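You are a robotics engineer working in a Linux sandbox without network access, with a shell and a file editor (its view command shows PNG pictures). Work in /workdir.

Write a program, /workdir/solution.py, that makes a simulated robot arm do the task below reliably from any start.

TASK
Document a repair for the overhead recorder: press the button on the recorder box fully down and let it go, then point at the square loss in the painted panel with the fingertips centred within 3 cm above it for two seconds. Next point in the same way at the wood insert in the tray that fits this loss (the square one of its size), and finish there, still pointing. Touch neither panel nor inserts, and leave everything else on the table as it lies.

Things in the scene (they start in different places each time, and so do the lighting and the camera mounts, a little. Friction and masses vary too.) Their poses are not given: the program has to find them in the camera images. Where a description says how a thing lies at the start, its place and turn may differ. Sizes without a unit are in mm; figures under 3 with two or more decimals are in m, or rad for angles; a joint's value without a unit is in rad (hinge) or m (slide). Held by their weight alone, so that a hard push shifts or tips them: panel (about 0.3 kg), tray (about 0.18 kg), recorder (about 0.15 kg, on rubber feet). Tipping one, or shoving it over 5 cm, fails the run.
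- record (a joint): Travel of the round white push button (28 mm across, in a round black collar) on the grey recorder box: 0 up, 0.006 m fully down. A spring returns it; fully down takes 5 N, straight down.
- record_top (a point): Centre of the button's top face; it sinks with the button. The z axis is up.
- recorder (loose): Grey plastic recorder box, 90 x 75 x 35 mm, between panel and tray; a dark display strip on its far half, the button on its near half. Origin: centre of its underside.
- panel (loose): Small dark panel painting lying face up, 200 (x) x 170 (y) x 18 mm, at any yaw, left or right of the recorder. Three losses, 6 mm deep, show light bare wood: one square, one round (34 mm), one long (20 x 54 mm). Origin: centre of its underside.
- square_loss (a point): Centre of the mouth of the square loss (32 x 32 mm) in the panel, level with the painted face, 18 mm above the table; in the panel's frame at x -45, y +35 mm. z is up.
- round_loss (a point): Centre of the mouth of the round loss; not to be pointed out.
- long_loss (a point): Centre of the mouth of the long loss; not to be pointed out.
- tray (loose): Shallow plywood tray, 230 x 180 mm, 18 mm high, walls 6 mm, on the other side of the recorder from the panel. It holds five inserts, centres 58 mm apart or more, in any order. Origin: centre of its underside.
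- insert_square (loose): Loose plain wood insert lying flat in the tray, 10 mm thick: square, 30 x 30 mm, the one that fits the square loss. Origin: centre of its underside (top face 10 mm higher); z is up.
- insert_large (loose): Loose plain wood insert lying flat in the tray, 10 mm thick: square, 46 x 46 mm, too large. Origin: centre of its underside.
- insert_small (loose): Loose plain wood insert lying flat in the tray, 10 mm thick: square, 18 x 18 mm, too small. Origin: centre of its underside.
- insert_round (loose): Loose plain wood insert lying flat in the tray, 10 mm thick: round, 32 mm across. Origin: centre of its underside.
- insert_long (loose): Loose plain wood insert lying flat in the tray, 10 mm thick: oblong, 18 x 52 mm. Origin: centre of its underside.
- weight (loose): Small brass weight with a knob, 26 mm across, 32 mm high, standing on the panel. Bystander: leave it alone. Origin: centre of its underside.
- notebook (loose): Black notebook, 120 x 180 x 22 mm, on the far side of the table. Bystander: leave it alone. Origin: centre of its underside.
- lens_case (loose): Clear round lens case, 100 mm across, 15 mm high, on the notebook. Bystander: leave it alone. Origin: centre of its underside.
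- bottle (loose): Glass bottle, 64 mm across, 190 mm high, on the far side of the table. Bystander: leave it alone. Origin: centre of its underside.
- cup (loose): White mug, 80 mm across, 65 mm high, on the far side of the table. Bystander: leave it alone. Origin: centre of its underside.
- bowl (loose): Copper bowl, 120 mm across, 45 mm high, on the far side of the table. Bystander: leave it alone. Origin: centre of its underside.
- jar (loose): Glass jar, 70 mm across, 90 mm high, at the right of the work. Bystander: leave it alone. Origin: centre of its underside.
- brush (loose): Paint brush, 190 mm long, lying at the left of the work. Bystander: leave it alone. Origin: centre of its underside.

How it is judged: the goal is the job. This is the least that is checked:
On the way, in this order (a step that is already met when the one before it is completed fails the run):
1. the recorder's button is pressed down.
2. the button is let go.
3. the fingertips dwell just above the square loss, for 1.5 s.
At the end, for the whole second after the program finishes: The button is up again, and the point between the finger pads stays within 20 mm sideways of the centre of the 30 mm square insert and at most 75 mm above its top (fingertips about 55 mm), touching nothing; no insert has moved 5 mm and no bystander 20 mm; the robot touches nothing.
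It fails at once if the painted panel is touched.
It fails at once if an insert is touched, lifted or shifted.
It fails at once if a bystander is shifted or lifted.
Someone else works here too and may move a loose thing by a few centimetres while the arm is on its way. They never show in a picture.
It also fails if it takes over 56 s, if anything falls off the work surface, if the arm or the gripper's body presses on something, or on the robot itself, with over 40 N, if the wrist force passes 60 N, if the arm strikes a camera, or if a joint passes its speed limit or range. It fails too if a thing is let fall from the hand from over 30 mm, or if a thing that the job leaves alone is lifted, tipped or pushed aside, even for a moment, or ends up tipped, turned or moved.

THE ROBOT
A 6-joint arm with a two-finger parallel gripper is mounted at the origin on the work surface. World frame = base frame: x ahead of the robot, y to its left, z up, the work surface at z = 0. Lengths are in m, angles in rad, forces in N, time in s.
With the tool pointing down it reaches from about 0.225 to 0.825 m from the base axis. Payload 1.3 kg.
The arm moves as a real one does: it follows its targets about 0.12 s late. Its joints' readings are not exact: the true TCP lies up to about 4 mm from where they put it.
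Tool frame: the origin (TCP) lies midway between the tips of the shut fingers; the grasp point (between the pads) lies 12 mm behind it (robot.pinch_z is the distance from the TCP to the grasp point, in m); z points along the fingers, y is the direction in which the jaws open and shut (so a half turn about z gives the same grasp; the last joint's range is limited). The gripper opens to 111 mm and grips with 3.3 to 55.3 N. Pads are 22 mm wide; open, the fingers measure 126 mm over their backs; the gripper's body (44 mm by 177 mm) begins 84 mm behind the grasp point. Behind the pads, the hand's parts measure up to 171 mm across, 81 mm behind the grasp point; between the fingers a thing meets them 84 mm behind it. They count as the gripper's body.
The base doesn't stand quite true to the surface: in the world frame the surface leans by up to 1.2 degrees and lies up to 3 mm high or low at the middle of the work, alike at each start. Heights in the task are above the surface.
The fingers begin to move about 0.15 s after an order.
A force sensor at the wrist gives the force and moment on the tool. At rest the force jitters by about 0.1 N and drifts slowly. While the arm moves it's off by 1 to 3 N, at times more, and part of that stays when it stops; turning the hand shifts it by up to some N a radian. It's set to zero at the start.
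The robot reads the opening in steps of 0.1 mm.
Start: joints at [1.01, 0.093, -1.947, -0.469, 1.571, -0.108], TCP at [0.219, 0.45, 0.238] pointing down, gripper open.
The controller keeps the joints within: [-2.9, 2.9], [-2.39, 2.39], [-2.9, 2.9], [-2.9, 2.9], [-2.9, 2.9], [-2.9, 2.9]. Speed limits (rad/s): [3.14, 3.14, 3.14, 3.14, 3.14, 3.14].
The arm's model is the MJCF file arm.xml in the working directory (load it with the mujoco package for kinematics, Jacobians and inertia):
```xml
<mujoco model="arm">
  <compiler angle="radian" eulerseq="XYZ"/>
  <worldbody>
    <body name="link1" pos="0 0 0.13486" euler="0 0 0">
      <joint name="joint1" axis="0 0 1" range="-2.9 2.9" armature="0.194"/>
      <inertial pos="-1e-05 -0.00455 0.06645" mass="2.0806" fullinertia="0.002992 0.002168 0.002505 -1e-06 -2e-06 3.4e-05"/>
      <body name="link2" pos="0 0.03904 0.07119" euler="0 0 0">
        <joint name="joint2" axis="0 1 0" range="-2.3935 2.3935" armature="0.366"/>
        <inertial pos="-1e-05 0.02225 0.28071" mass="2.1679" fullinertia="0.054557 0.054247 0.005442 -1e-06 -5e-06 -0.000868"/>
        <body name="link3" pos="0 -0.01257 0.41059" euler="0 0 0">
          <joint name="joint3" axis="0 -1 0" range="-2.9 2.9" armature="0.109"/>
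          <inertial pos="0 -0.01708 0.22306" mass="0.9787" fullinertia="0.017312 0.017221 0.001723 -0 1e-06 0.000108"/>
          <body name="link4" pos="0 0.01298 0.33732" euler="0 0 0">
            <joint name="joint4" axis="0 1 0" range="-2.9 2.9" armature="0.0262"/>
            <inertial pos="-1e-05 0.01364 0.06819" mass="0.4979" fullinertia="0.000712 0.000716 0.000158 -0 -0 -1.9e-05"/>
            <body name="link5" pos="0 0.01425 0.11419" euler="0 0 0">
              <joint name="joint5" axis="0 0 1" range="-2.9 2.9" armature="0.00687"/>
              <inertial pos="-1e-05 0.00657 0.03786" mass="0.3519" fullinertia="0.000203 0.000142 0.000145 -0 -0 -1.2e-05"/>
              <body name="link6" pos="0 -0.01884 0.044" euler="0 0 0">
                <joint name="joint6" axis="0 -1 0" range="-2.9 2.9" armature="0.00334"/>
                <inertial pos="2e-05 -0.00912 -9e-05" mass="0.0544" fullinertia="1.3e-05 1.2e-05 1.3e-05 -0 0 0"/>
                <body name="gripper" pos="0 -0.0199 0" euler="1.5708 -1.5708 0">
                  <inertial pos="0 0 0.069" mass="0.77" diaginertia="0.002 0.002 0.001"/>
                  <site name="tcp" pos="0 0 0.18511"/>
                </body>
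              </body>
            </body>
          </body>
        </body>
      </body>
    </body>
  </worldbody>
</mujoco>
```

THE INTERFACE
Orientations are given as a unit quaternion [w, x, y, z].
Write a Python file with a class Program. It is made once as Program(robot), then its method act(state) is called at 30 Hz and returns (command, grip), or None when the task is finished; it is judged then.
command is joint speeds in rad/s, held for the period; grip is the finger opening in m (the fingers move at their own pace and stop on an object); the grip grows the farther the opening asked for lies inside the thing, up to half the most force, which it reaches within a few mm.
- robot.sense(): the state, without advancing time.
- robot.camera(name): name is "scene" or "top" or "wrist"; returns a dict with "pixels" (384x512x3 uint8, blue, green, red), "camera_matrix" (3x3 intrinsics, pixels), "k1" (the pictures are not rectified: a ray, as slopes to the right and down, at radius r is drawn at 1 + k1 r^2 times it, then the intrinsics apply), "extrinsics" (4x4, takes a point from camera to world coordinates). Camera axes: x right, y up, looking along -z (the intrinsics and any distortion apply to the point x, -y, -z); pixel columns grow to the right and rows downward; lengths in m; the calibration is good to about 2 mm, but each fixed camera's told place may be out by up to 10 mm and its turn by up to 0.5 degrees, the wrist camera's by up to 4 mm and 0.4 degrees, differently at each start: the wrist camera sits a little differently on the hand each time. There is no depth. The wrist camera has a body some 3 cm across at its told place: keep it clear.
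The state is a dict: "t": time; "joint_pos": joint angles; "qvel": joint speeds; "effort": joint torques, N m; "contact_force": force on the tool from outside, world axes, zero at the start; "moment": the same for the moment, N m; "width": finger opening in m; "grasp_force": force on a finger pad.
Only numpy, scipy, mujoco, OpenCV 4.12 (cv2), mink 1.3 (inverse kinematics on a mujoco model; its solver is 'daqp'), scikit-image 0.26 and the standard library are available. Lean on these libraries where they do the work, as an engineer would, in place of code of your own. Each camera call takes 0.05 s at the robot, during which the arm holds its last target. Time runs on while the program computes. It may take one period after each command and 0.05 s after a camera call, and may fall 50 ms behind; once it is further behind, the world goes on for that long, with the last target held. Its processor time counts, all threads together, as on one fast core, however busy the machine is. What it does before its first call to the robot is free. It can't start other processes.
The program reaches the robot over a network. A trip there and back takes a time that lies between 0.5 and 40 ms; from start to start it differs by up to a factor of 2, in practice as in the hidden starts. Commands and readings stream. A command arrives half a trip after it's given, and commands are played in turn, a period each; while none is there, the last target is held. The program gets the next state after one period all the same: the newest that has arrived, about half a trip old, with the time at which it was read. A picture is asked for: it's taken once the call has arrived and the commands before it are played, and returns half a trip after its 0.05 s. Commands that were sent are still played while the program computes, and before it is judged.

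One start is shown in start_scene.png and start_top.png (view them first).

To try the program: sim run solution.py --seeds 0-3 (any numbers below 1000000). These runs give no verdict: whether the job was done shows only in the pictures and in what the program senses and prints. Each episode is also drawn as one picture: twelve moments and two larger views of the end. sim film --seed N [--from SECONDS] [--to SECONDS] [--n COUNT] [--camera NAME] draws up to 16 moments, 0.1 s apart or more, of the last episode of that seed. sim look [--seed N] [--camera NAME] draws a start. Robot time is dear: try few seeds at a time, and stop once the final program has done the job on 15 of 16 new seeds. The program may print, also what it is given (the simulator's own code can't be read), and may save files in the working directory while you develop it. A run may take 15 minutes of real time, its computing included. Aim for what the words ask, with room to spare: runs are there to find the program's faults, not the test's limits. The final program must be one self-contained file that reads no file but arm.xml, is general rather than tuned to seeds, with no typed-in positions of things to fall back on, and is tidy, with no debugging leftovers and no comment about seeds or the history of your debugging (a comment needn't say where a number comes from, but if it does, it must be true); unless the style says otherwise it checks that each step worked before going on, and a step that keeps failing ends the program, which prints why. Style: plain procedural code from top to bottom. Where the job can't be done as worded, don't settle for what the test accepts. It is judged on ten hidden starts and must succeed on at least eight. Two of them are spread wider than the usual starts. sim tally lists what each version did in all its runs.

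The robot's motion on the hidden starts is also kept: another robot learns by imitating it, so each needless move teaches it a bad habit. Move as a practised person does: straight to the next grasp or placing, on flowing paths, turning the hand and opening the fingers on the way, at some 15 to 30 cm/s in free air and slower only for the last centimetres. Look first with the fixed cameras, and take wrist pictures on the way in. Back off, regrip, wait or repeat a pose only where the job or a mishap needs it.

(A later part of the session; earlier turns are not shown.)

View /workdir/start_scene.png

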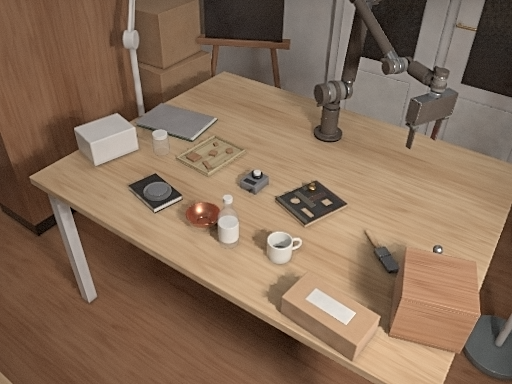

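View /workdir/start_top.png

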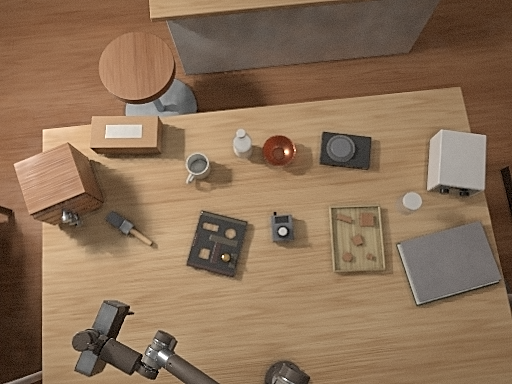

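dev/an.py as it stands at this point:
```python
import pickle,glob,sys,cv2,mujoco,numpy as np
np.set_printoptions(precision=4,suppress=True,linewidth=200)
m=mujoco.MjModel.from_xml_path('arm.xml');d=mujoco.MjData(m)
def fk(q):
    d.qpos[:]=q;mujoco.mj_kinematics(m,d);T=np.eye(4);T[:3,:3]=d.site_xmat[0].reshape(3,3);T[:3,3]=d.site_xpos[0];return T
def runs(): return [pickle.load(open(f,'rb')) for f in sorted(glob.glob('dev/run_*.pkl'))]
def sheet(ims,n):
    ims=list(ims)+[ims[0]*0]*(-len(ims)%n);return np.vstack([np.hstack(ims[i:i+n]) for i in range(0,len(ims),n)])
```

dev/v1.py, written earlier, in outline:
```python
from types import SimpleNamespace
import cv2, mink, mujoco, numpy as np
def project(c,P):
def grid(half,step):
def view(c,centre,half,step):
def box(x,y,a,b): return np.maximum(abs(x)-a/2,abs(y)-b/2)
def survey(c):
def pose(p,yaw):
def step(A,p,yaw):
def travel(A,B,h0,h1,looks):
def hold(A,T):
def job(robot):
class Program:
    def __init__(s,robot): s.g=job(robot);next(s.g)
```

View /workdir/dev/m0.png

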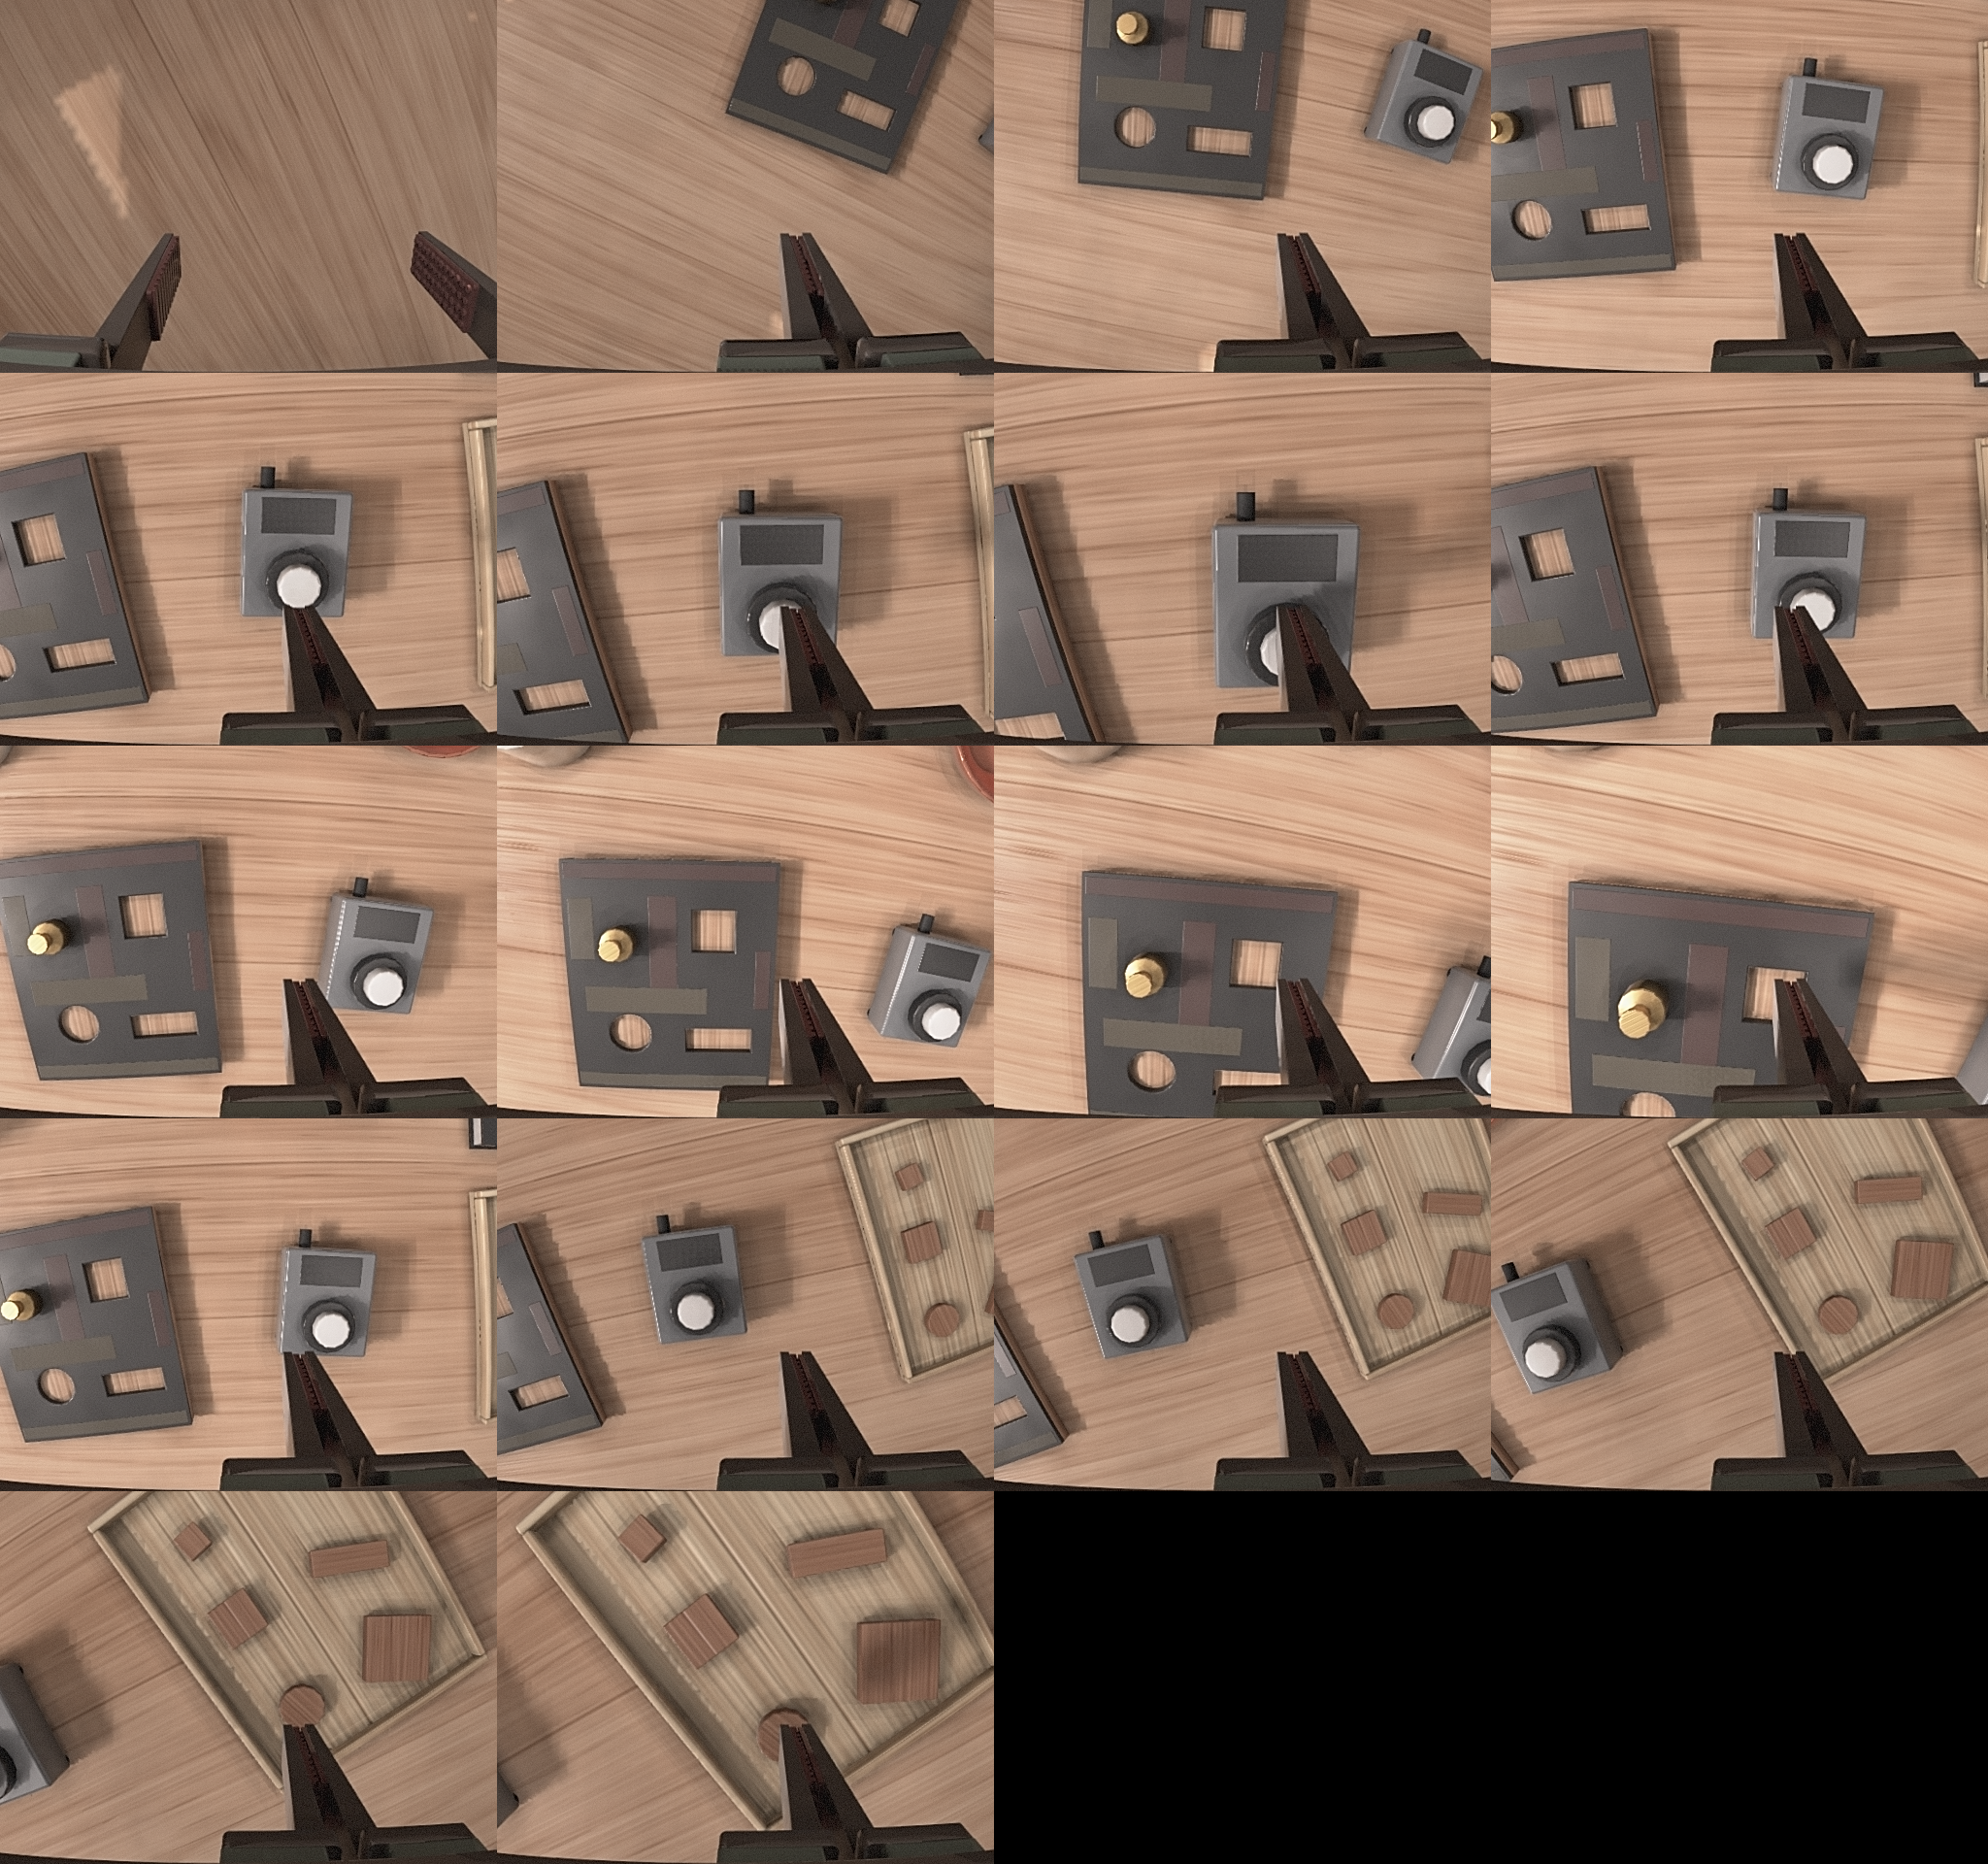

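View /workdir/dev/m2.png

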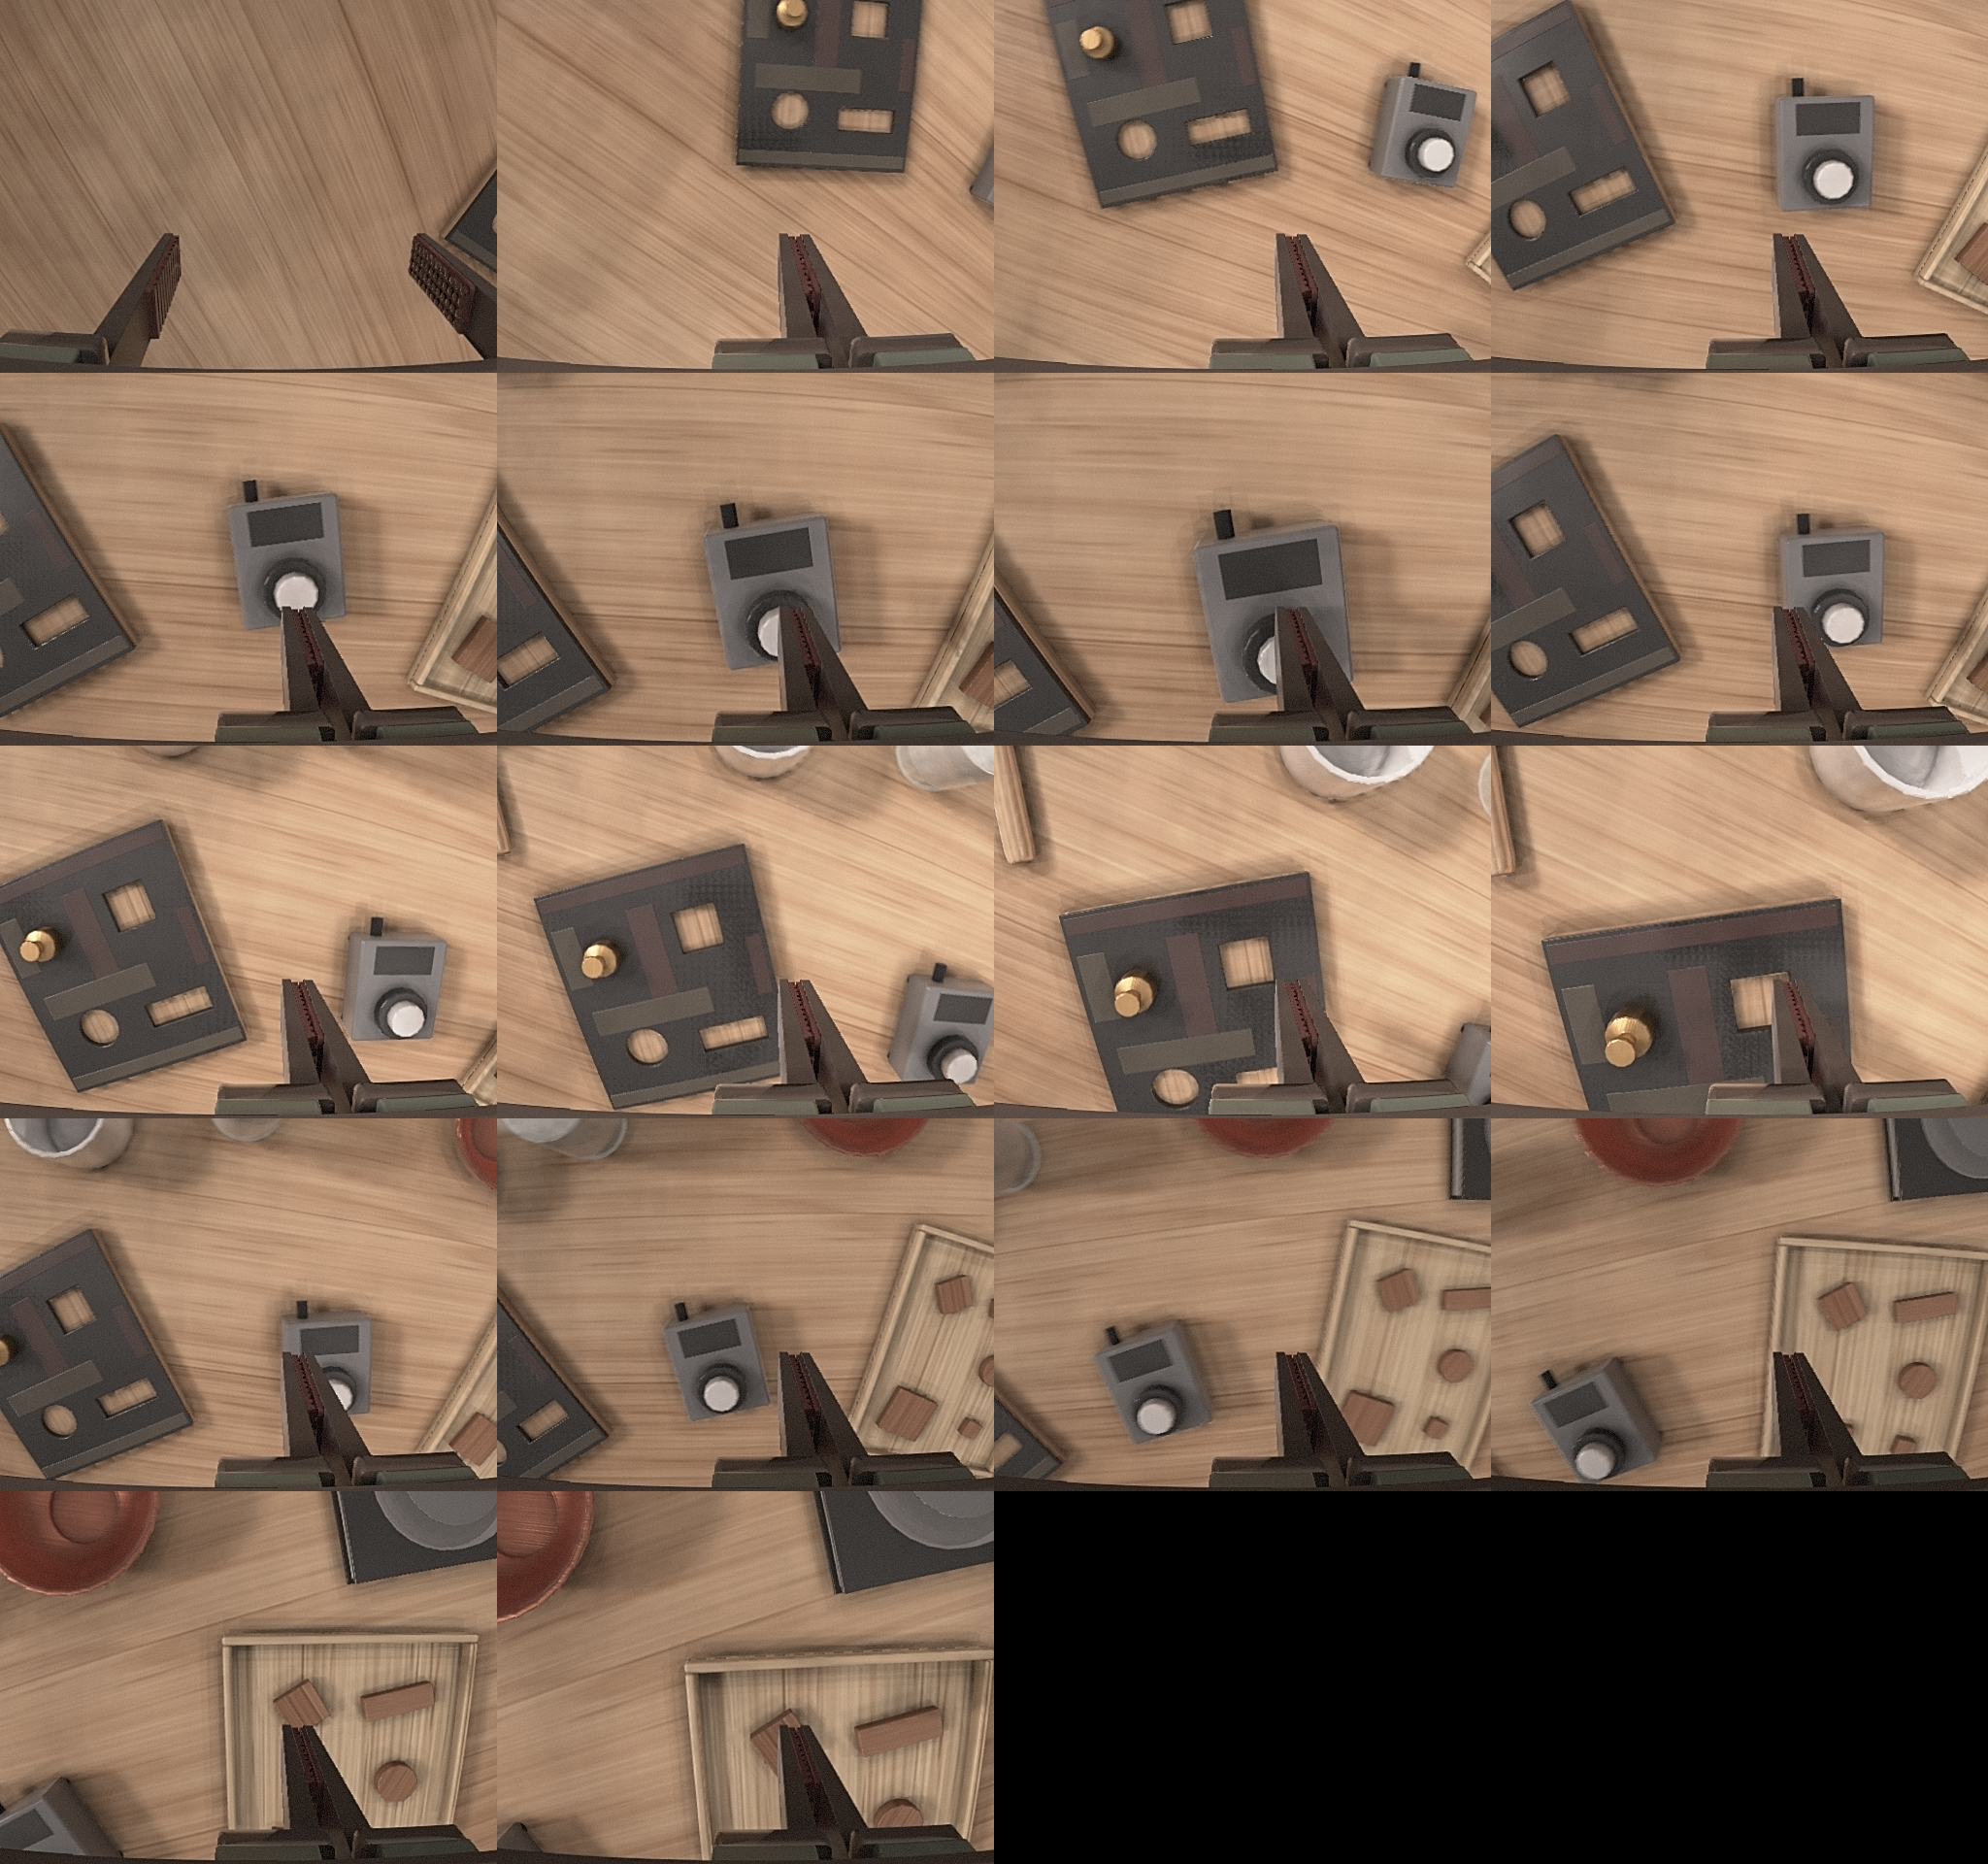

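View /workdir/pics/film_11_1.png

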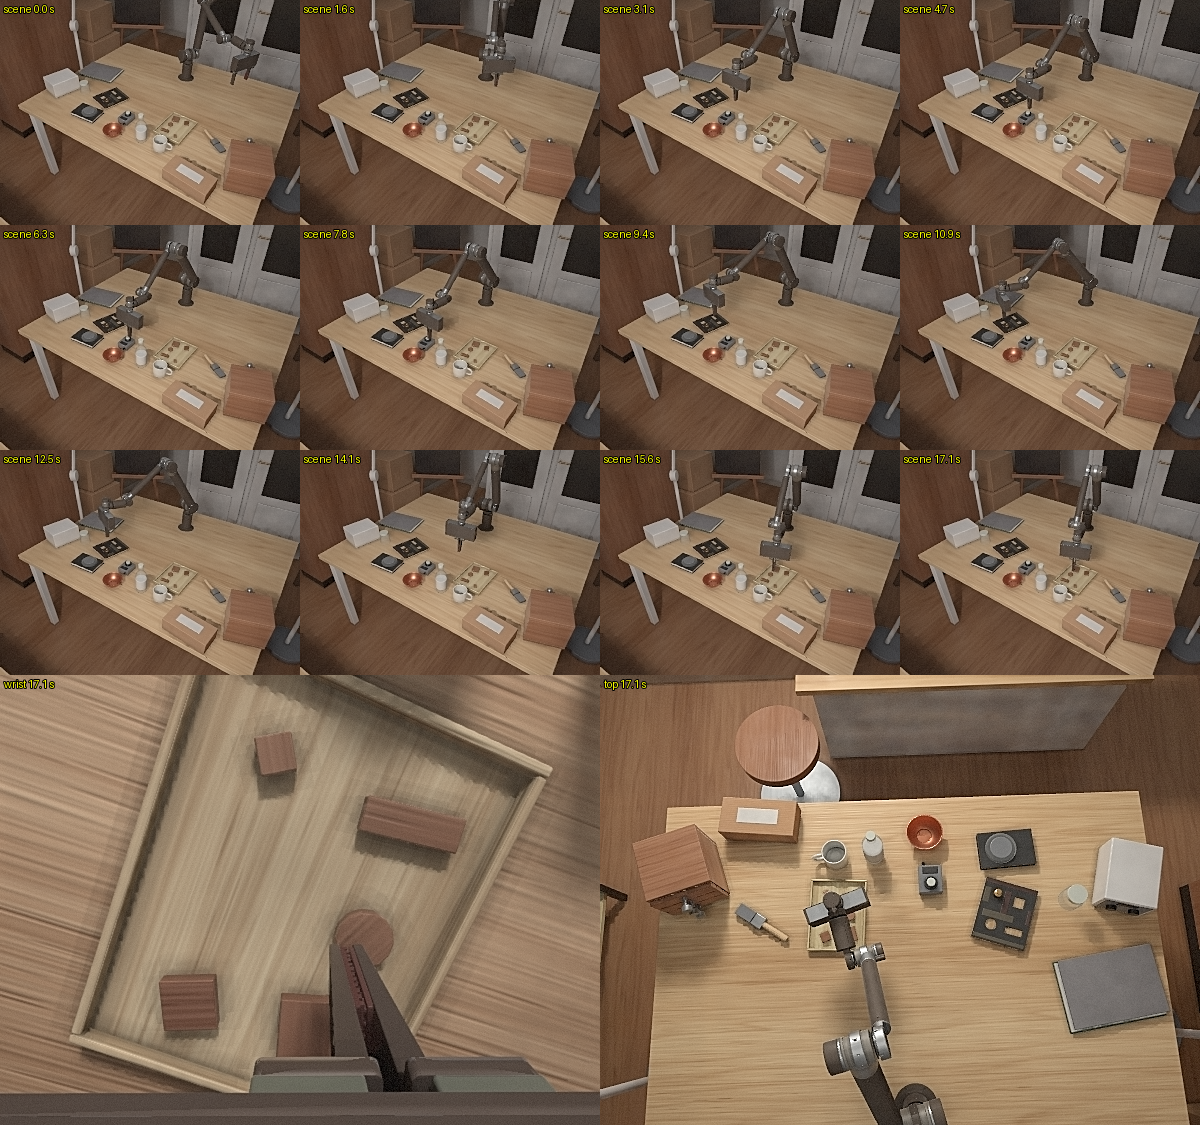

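```bash
cd /workdir; cat > dev/a2.py <<'E'
from an import *
from v1 import project
START=np.array([1.01, 0.093, -1.947, -0.469, 1.571, -0.108])
for R in runs():
    S=R['states'];z=np.array([fk(s['joint_pos'])[:3,3] for s in S]);F=np.array([s['contact_force'][2] for s in S]);i=F.argmax();print('bottom',z[i],F[i])
    q=START+sum(c[0] for c in R['cmds'] if c)/30;print('resid',q-S[-1]['joint_pos'])
Ds=[pickle.load(open(f,'rb')) for f in sorted(glob.glob('dev/start_*.pkl'))]
crops=[]
for D in Ds:
    c=D['wrist'];T=fk(D['state']['joint_pos']);w=D['state']['width']/2
    P=np.array([[.011,-w,0],[.011,-w-.0065,0],[.011,w,0],[.011,w+.0065,0],[-.011,-w,0],[-.011,w,0],[.011,0,0]])@T[:3,:3].T+T[:3,3]
    uv=project(c,P);im=cv2.resize(c['pixels'],None,fx=5,fy=5,interpolation=cv2.INTER_CUBIC)
    for p in uv: cv2.circle(im,tuple((p*5+2).astype(int)),3,(0,255,0),-1)
    crops+= [im[1075:1475,725:1025],im[1075:1475,2000:2300]]
print(uv)
cv2.imwrite('dev/m.png',sheet(crops,6))
E
python dev/a2.py
```

View /workdir/dev/m.png

```text
bottom [ 0.5799 -0.0556  0.0518] 9.70226300675156
resid [-0.0002  0.0002  0.0002  0.0003 -0.0003 -0.0004]
bottom [ 0.6717 -0.0659  0.0501] 8.90888054622587
resid [-0.0013  0.0002  0.0002  0.0003 -0.0001 -0.0005]
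bottom [0.5287 0.0239 0.053 ] 10.32577997224533
resid [-0.0012  0.0003  0.      0.0003 -0.0003 -0.0004]
[[179.9898 235.7117]
 [165.5949 235.6182]
 [425.4122 235.1229]
 [438.8508 234.9596]
 [182.6533 280.017 ]
 [419.2667 278.6079]
 [304.6321 235.9359]]
```

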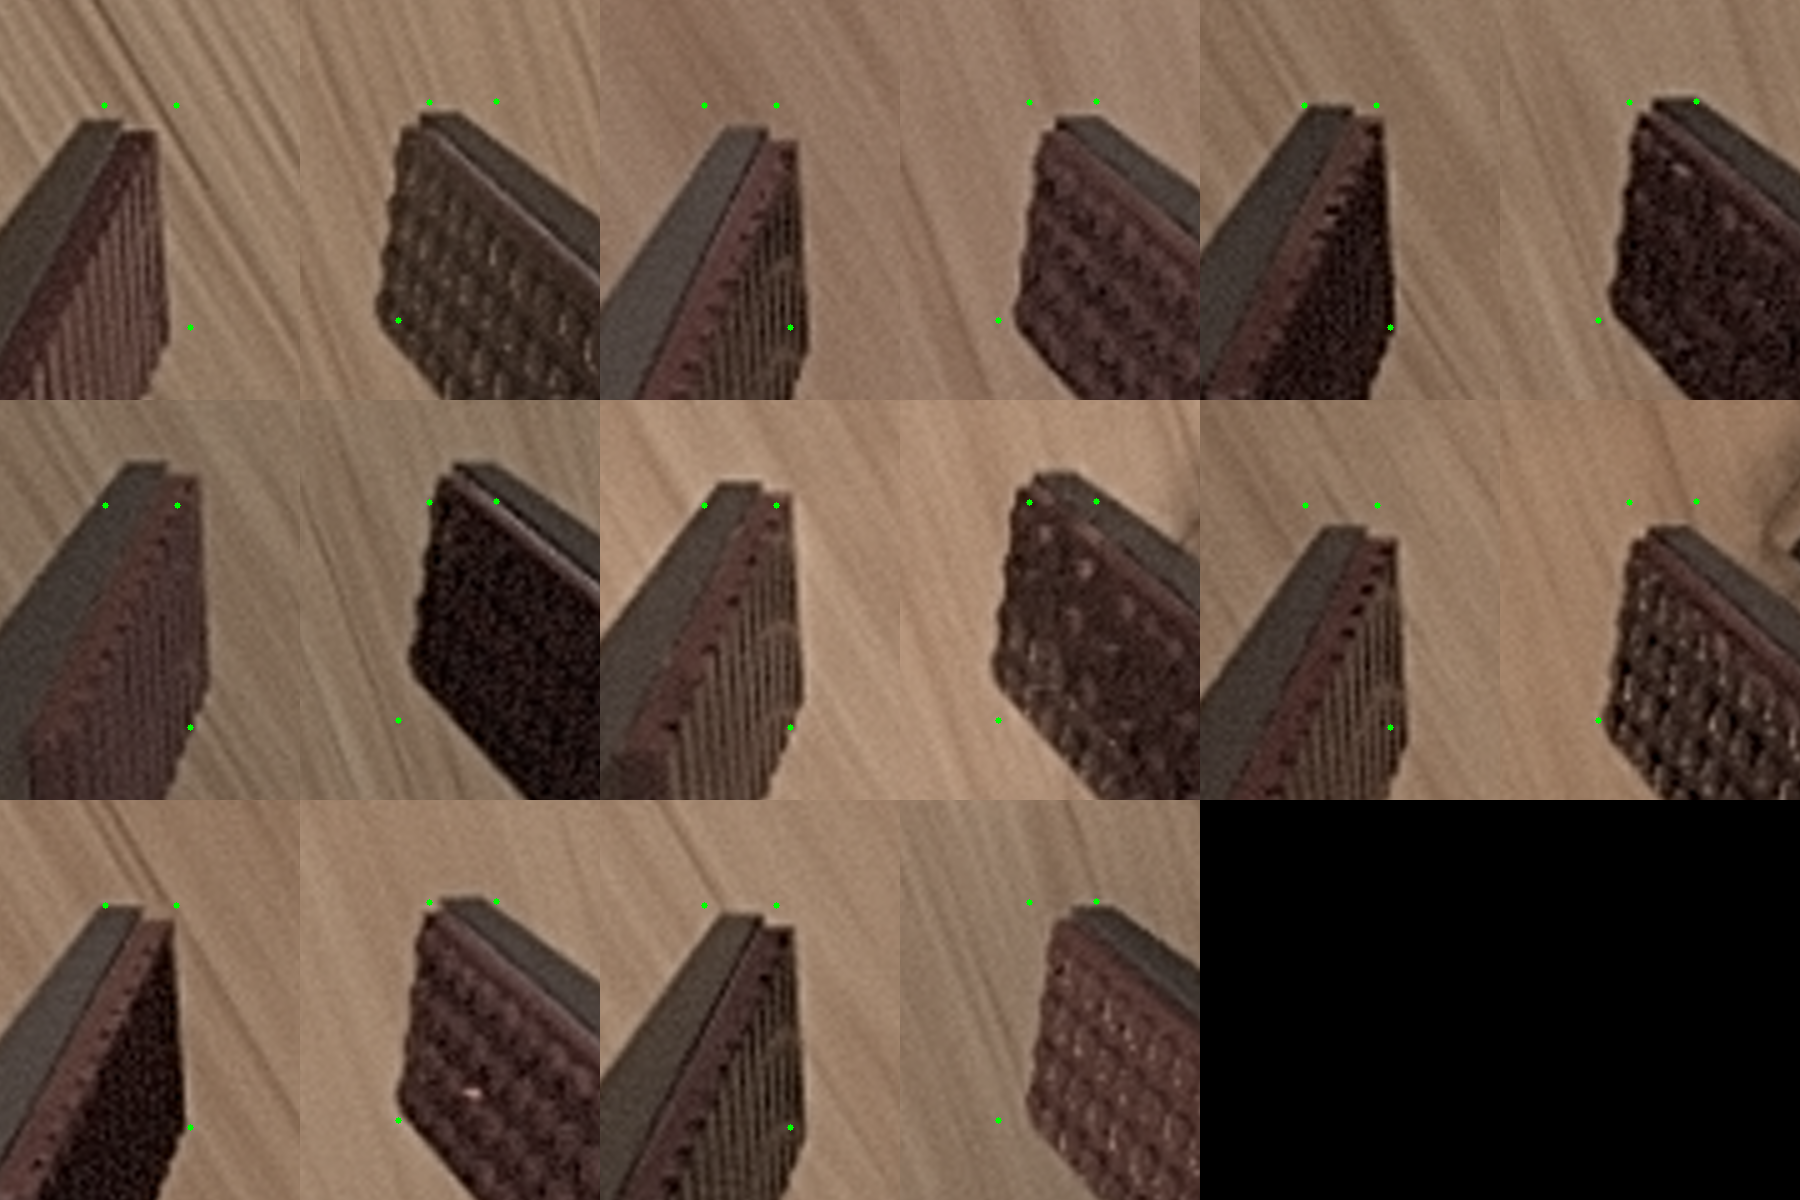

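```bash
cd /workdir; cat > dev/p2.py <<'E'
import cv2, numpy as np
from v1 import project
cv2.setNumThreads(1)
def grid(half, step):
    axes = [np.arange(-round(h / step), round(h / step) + 1) * step for h in half]
    return np.meshgrid(*axes, indexing="ij")
def plan_view(picture, centre, half, step):
    x, y = grid(half, step)
    points = np.stack([x, y, 0 * x], -1) + centre
    pixels = project(picture, points).astype(np.float32)
    colour = cv2.remap(picture["pixels"].astype(np.float32), pixels, None, cv2.INTER_LINEAR)
    free = picture.get("free", np.ones((384, 512), np.float32))
    return np.log(colour + 8), (cv2.remap(free, pixels, None, cv2.INTER_LINEAR)>.99).astype(np.float32), points
def outline(x, y, size, yaw=0.):
    if len(size) == 1: return np.hypot(x, y) - size[0] / 2
    c, s = np.cos(yaw), np.sin(yaw)
    return np.maximum(abs(c * x + s * y) - size[0] / 2, abs(c * y - s * x) - size[1] / 2)
def corr(a,k): return cv2.filter2D(a,-1,k.astype(np.float32),borderType=cv2.BORDER_CONSTANT)
def shape_scores(f, seen, sizes, window, step, blur):
    x,y=grid((window,window),step);W=np.hypot(x,y)<=window
    f=(f-f[seen>0].mean())*seen
    n=corr(seen,W)+1e-3;mf=corr(f,W)/n;vf=corr(f*f,W)/n-mf**2
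    out=[]
    for size in sizes:
        yaws=[0] if len(size)==1 else np.radians(np.arange(0,90 if size[0]==size[1] else 180,10))
        best=[]
        for a in yaws:
            T=np.clip(.5-outline(x,y,size,a)/blur,0,1)*W
            mt=corr(seen,T)/n;vt=corr(seen,T*T)/n-mt**2
            best.append((corr(f,T)/n-mf*mt)/np.sqrt(np.maximum(vf,1e-5)*np.maximum(vt,.02)))
        out.append(np.max(best,0)*(n>.3*W.sum()))
    return out,np.sqrt(np.maximum(vf,0))
E
cat > dev/a3.py <<'E'
from an import *
from p2 import *
from v1 import survey
Ds=[pickle.load(open(f,'rb')) for f in sorted(glob.glob('dev/start_*.pkl'))]
truth=[(.50,.275),(.575,-.25),(.632,.118),(.518,.35),(.468,-.324),(.584,-.19),(.556,.258),(.556,-.316)]
tiles=[]
for D,t in zip(Ds,truth):
    b,l,_=survey(D['top']);cen=np.array([.53,b[1]-np.sign(l[1]-b[1])*.28,.012])
    for cam in ('top','scene'):
      L,seen,P=plan_view(D[cam],cen,(.2,.2),.002)
      red=L[...,2]-L[...,1]
      for nm,f in (('red',red),('mix',red-.25*L[...,1])):
        (sq,ro),sd=shape_scores(f,seen,[(.03,.03),(.032,)],.027,.002,.006)
        m=np.maximum(sq,ro);pk=np.argwhere((m==cv2.dilate(m,np.ones((21,21))))&(m>.7));pk=sorted(pk,key=lambda p:-m[tuple(p)])[:5]
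        o=[]
        for i,j in pk:
            sl=np.s_[max(i-2,0):i+3,max(j-2,0):j+3];o.append('%s%.2f/%+.3f sd%.3f'%('*' if np.hypot(*(P[i,j,:2]-t))<.028 else ' ',m[i,j],sq[sl].max()-ro[sl].max(),sd[i,j]))
        print(cam,nm,' | '.join(o))
      tiles+=[cv2.resize(np.clip(np.exp(L),0,255).astype(np.uint8)[::-1,::-1],None,fx=2,fy=2),cv2.cvtColor(cv2.resize(np.clip((red-np.median(red))*900+80,0,255).astype(np.uint8)[::-1,::-1],None,fx=2,fy=2),cv2.COLOR_GRAY2BGR)]
    print()
cv2.imwrite('dev/m.png',sheet(tiles[:20],4))
E
python dev/a3.py
```

View /workdir/dev/m.png

```text
top red  0.95/-0.013 sd0.059 | *0.92/+0.011 sd0.079 |  0.83/-0.036 sd0.047 |  0.74/+0.042 sd0.042
top mix  0.94/-0.007 sd0.100 | *0.90/+0.024 sd0.141 |  0.81/-0.027 sd0.097 |  0.76/+0.042 sd0.089
scene red  0.92/-0.016 sd0.062 | *0.89/+0.008 sd0.083 |  0.85/-0.044 sd0.048 |  0.70/-0.013 sd0.071 |  0.70/-0.015 sd0.067
scene mix  0.90/-0.008 sd0.109 | *0.88/+0.024 sd0.146 |  0.84/-0.045 sd0.091 |  0.72/-0.008 sd0.014 |  0.71/-0.015 sd0.128

top red  0.96/-0.023 sd0.052 | *0.93/+0.011 sd0.051 |  0.85/-0.053 sd0.037 |  0.73/+0.043 sd0.029
top mix  0.94/-0.014 sd0.084 | *0.88/+0.024 sd0.082 |  0.85/-0.054 sd0.072
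scene red  0.90/+0.025 sd0.066 |  0.85/-0.001 sd0.044 |  0.85/-0.040 sd0.037 | *0.80/+0.051 sd0.050 |  0.73/+0.048 sd0.005
scene mix  0.89/+0.004 sd0.105 |  0.84/-0.041 sd0.077 |  0.82/-0.002 sd0.086 | *0.75/+0.050 sd0.101

top red  0.95/-0.008 sd0.032 | *0.91/+0.028 sd0.039 |  0.84/-0.049 sd0.028 |  0.76/+0.038 sd0.016
top mix  0.92/+0.008 sd0.061 | *0.86/+0.047 sd0.071 |  0.85/-0.050 sd0.059 |  0.73/-0.001 sd0.017
scene red  0.79/-0.020 sd0.049 |  0.77/+0.014 sd0.161 |  0.77/-0.053 sd0.042 | *0.77/+0.046 sd0.060 |  0.72/+0.029 sd0.007
scene mix  0.79/-0.055 sd0.097 |  0.77/-0.014 sd0.102 |  0.76/+0.012 sd0.262 | *0.74/+0.059 sd0.120 |  0.74/+0.040 sd0.009

top red  0.93/-0.003 sd0.042 |  0.84/-0.035 sd0.031 | *0.80/+0.076 sd0.037 |  0.78/-0.011 sd0.006
top mix  0.90/+0.009 sd0.087 |  0.84/-0.032 sd0.072 |  0.73/+0.007 sd0.011 | *0.71/+0.053 sd0.080
scene red  0.89/-0.010 sd0.046 |  0.86/-0.047 sd0.040 | *0.85/+0.068 sd0.040
scene mix  0.86/-0.002 sd0.092 |  0.86/-0.049 sd0.088 |  0.82/-0.008 sd0.006 | *0.81/+0.073 sd0.085 |  0.72/+0.028 sd0.006

top red  0.97/-0.025 sd0.047 | *0.95/+0.008 sd0.055 |  0.87/-0.044 sd0.034 |  0.81/+0.044 sd0.035 |  0.76/+0.045 sd0.004
top mix *0.95/+0.028 sd0.090 |  0.95/-0.012 sd0.081 |  0.87/-0.042 sd0.062 |  0.77/+0.060 sd0.019 |  0.72/+0.046 sd0.053
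scene red  0.93/-0.011 sd0.042 |  0.85/-0.042 sd0.040 | *0.83/+0.023 sd0.047 |  0.82/+0.010 sd0.005 |  0.73/+0.004 sd0.049
scene mix  0.92/-0.008 sd0.077 |  0.86/-0.046 sd0.087 | *0.80/+0.036 sd0.092 |  0.75/+0.058 sd0.075 |  0.72/+0.007 sd0.103

top red  0.97/-0.031 sd0.056 | *0.96/+0.015 sd0.060 |  0.83/-0.041 sd0.036 |  0.71/-0.009 sd0.025 |  0.70/+0.019 sd0.029
top mix  0.96/-0.025 sd0.097 | *0.95/+0.030 sd0.102 |  0.82/-0.041 sd0.066
scene red  0.88/+0.011 sd0.008 |  0.83/-0.013 sd0.069 |  0.78/-0.023 sd0.053 | *0.78/+0.036 sd0.073 |  0.73/+0.016 sd0.005
scene mix  0.90/+0.000 sd0.014 |  0.81/-0.009 sd0.139 |  0.78/-0.022 sd0.114 | *0.75/+0.026 sd0.141 |  0.74/-0.006 sd0.018

top red  0.94/-0.014 sd0.039 | *0.93/+0.036 sd0.036 |  0.78/-0.029 sd0.030 |  0.71/-0.011 sd0.010
top mix *0.90/+0.044 sd0.072 |  0.90/+0.002 sd0.082 |  0.79/-0.030 sd0.067
scene red  0.85/-0.045 sd0.041 |  0.84/-0.010 sd0.047 | *0.83/+0.069 sd0.039 |  0.76/-0.008 sd0.024
scene mix  0.86/-0.041 sd0.092 |  0.82/-0.006 sd0.096 |  0.79/-0.006 sd0.054 | *0.79/+0.064 sd0.084

top red *0.90/+0.018 sd0.040 |  0.88/+0.008 sd0.031 |  0.85/-0.034 sd0.024 |  0.79/+0.054 sd0.024 |  0.72/+0.008 sd0.005
top mix *0.85/+0.034 sd0.064 |  0.84/-0.026 sd0.042 |  0.82/+0.027 sd0.050 |  0.73/+0.006 sd0.067
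scene red  0.76/-0.043 sd0.051 |  0.76/-0.024 sd0.057 | *0.75/+0.018 sd0.068 |  0.72/+0.003 sd0.007
scene mix  0.77/-0.044 sd0.107 |  0.73/-0.022 sd0.111 | *0.73/+0.007 sd0.135 |  0.73/+0.037 sd0.125
```

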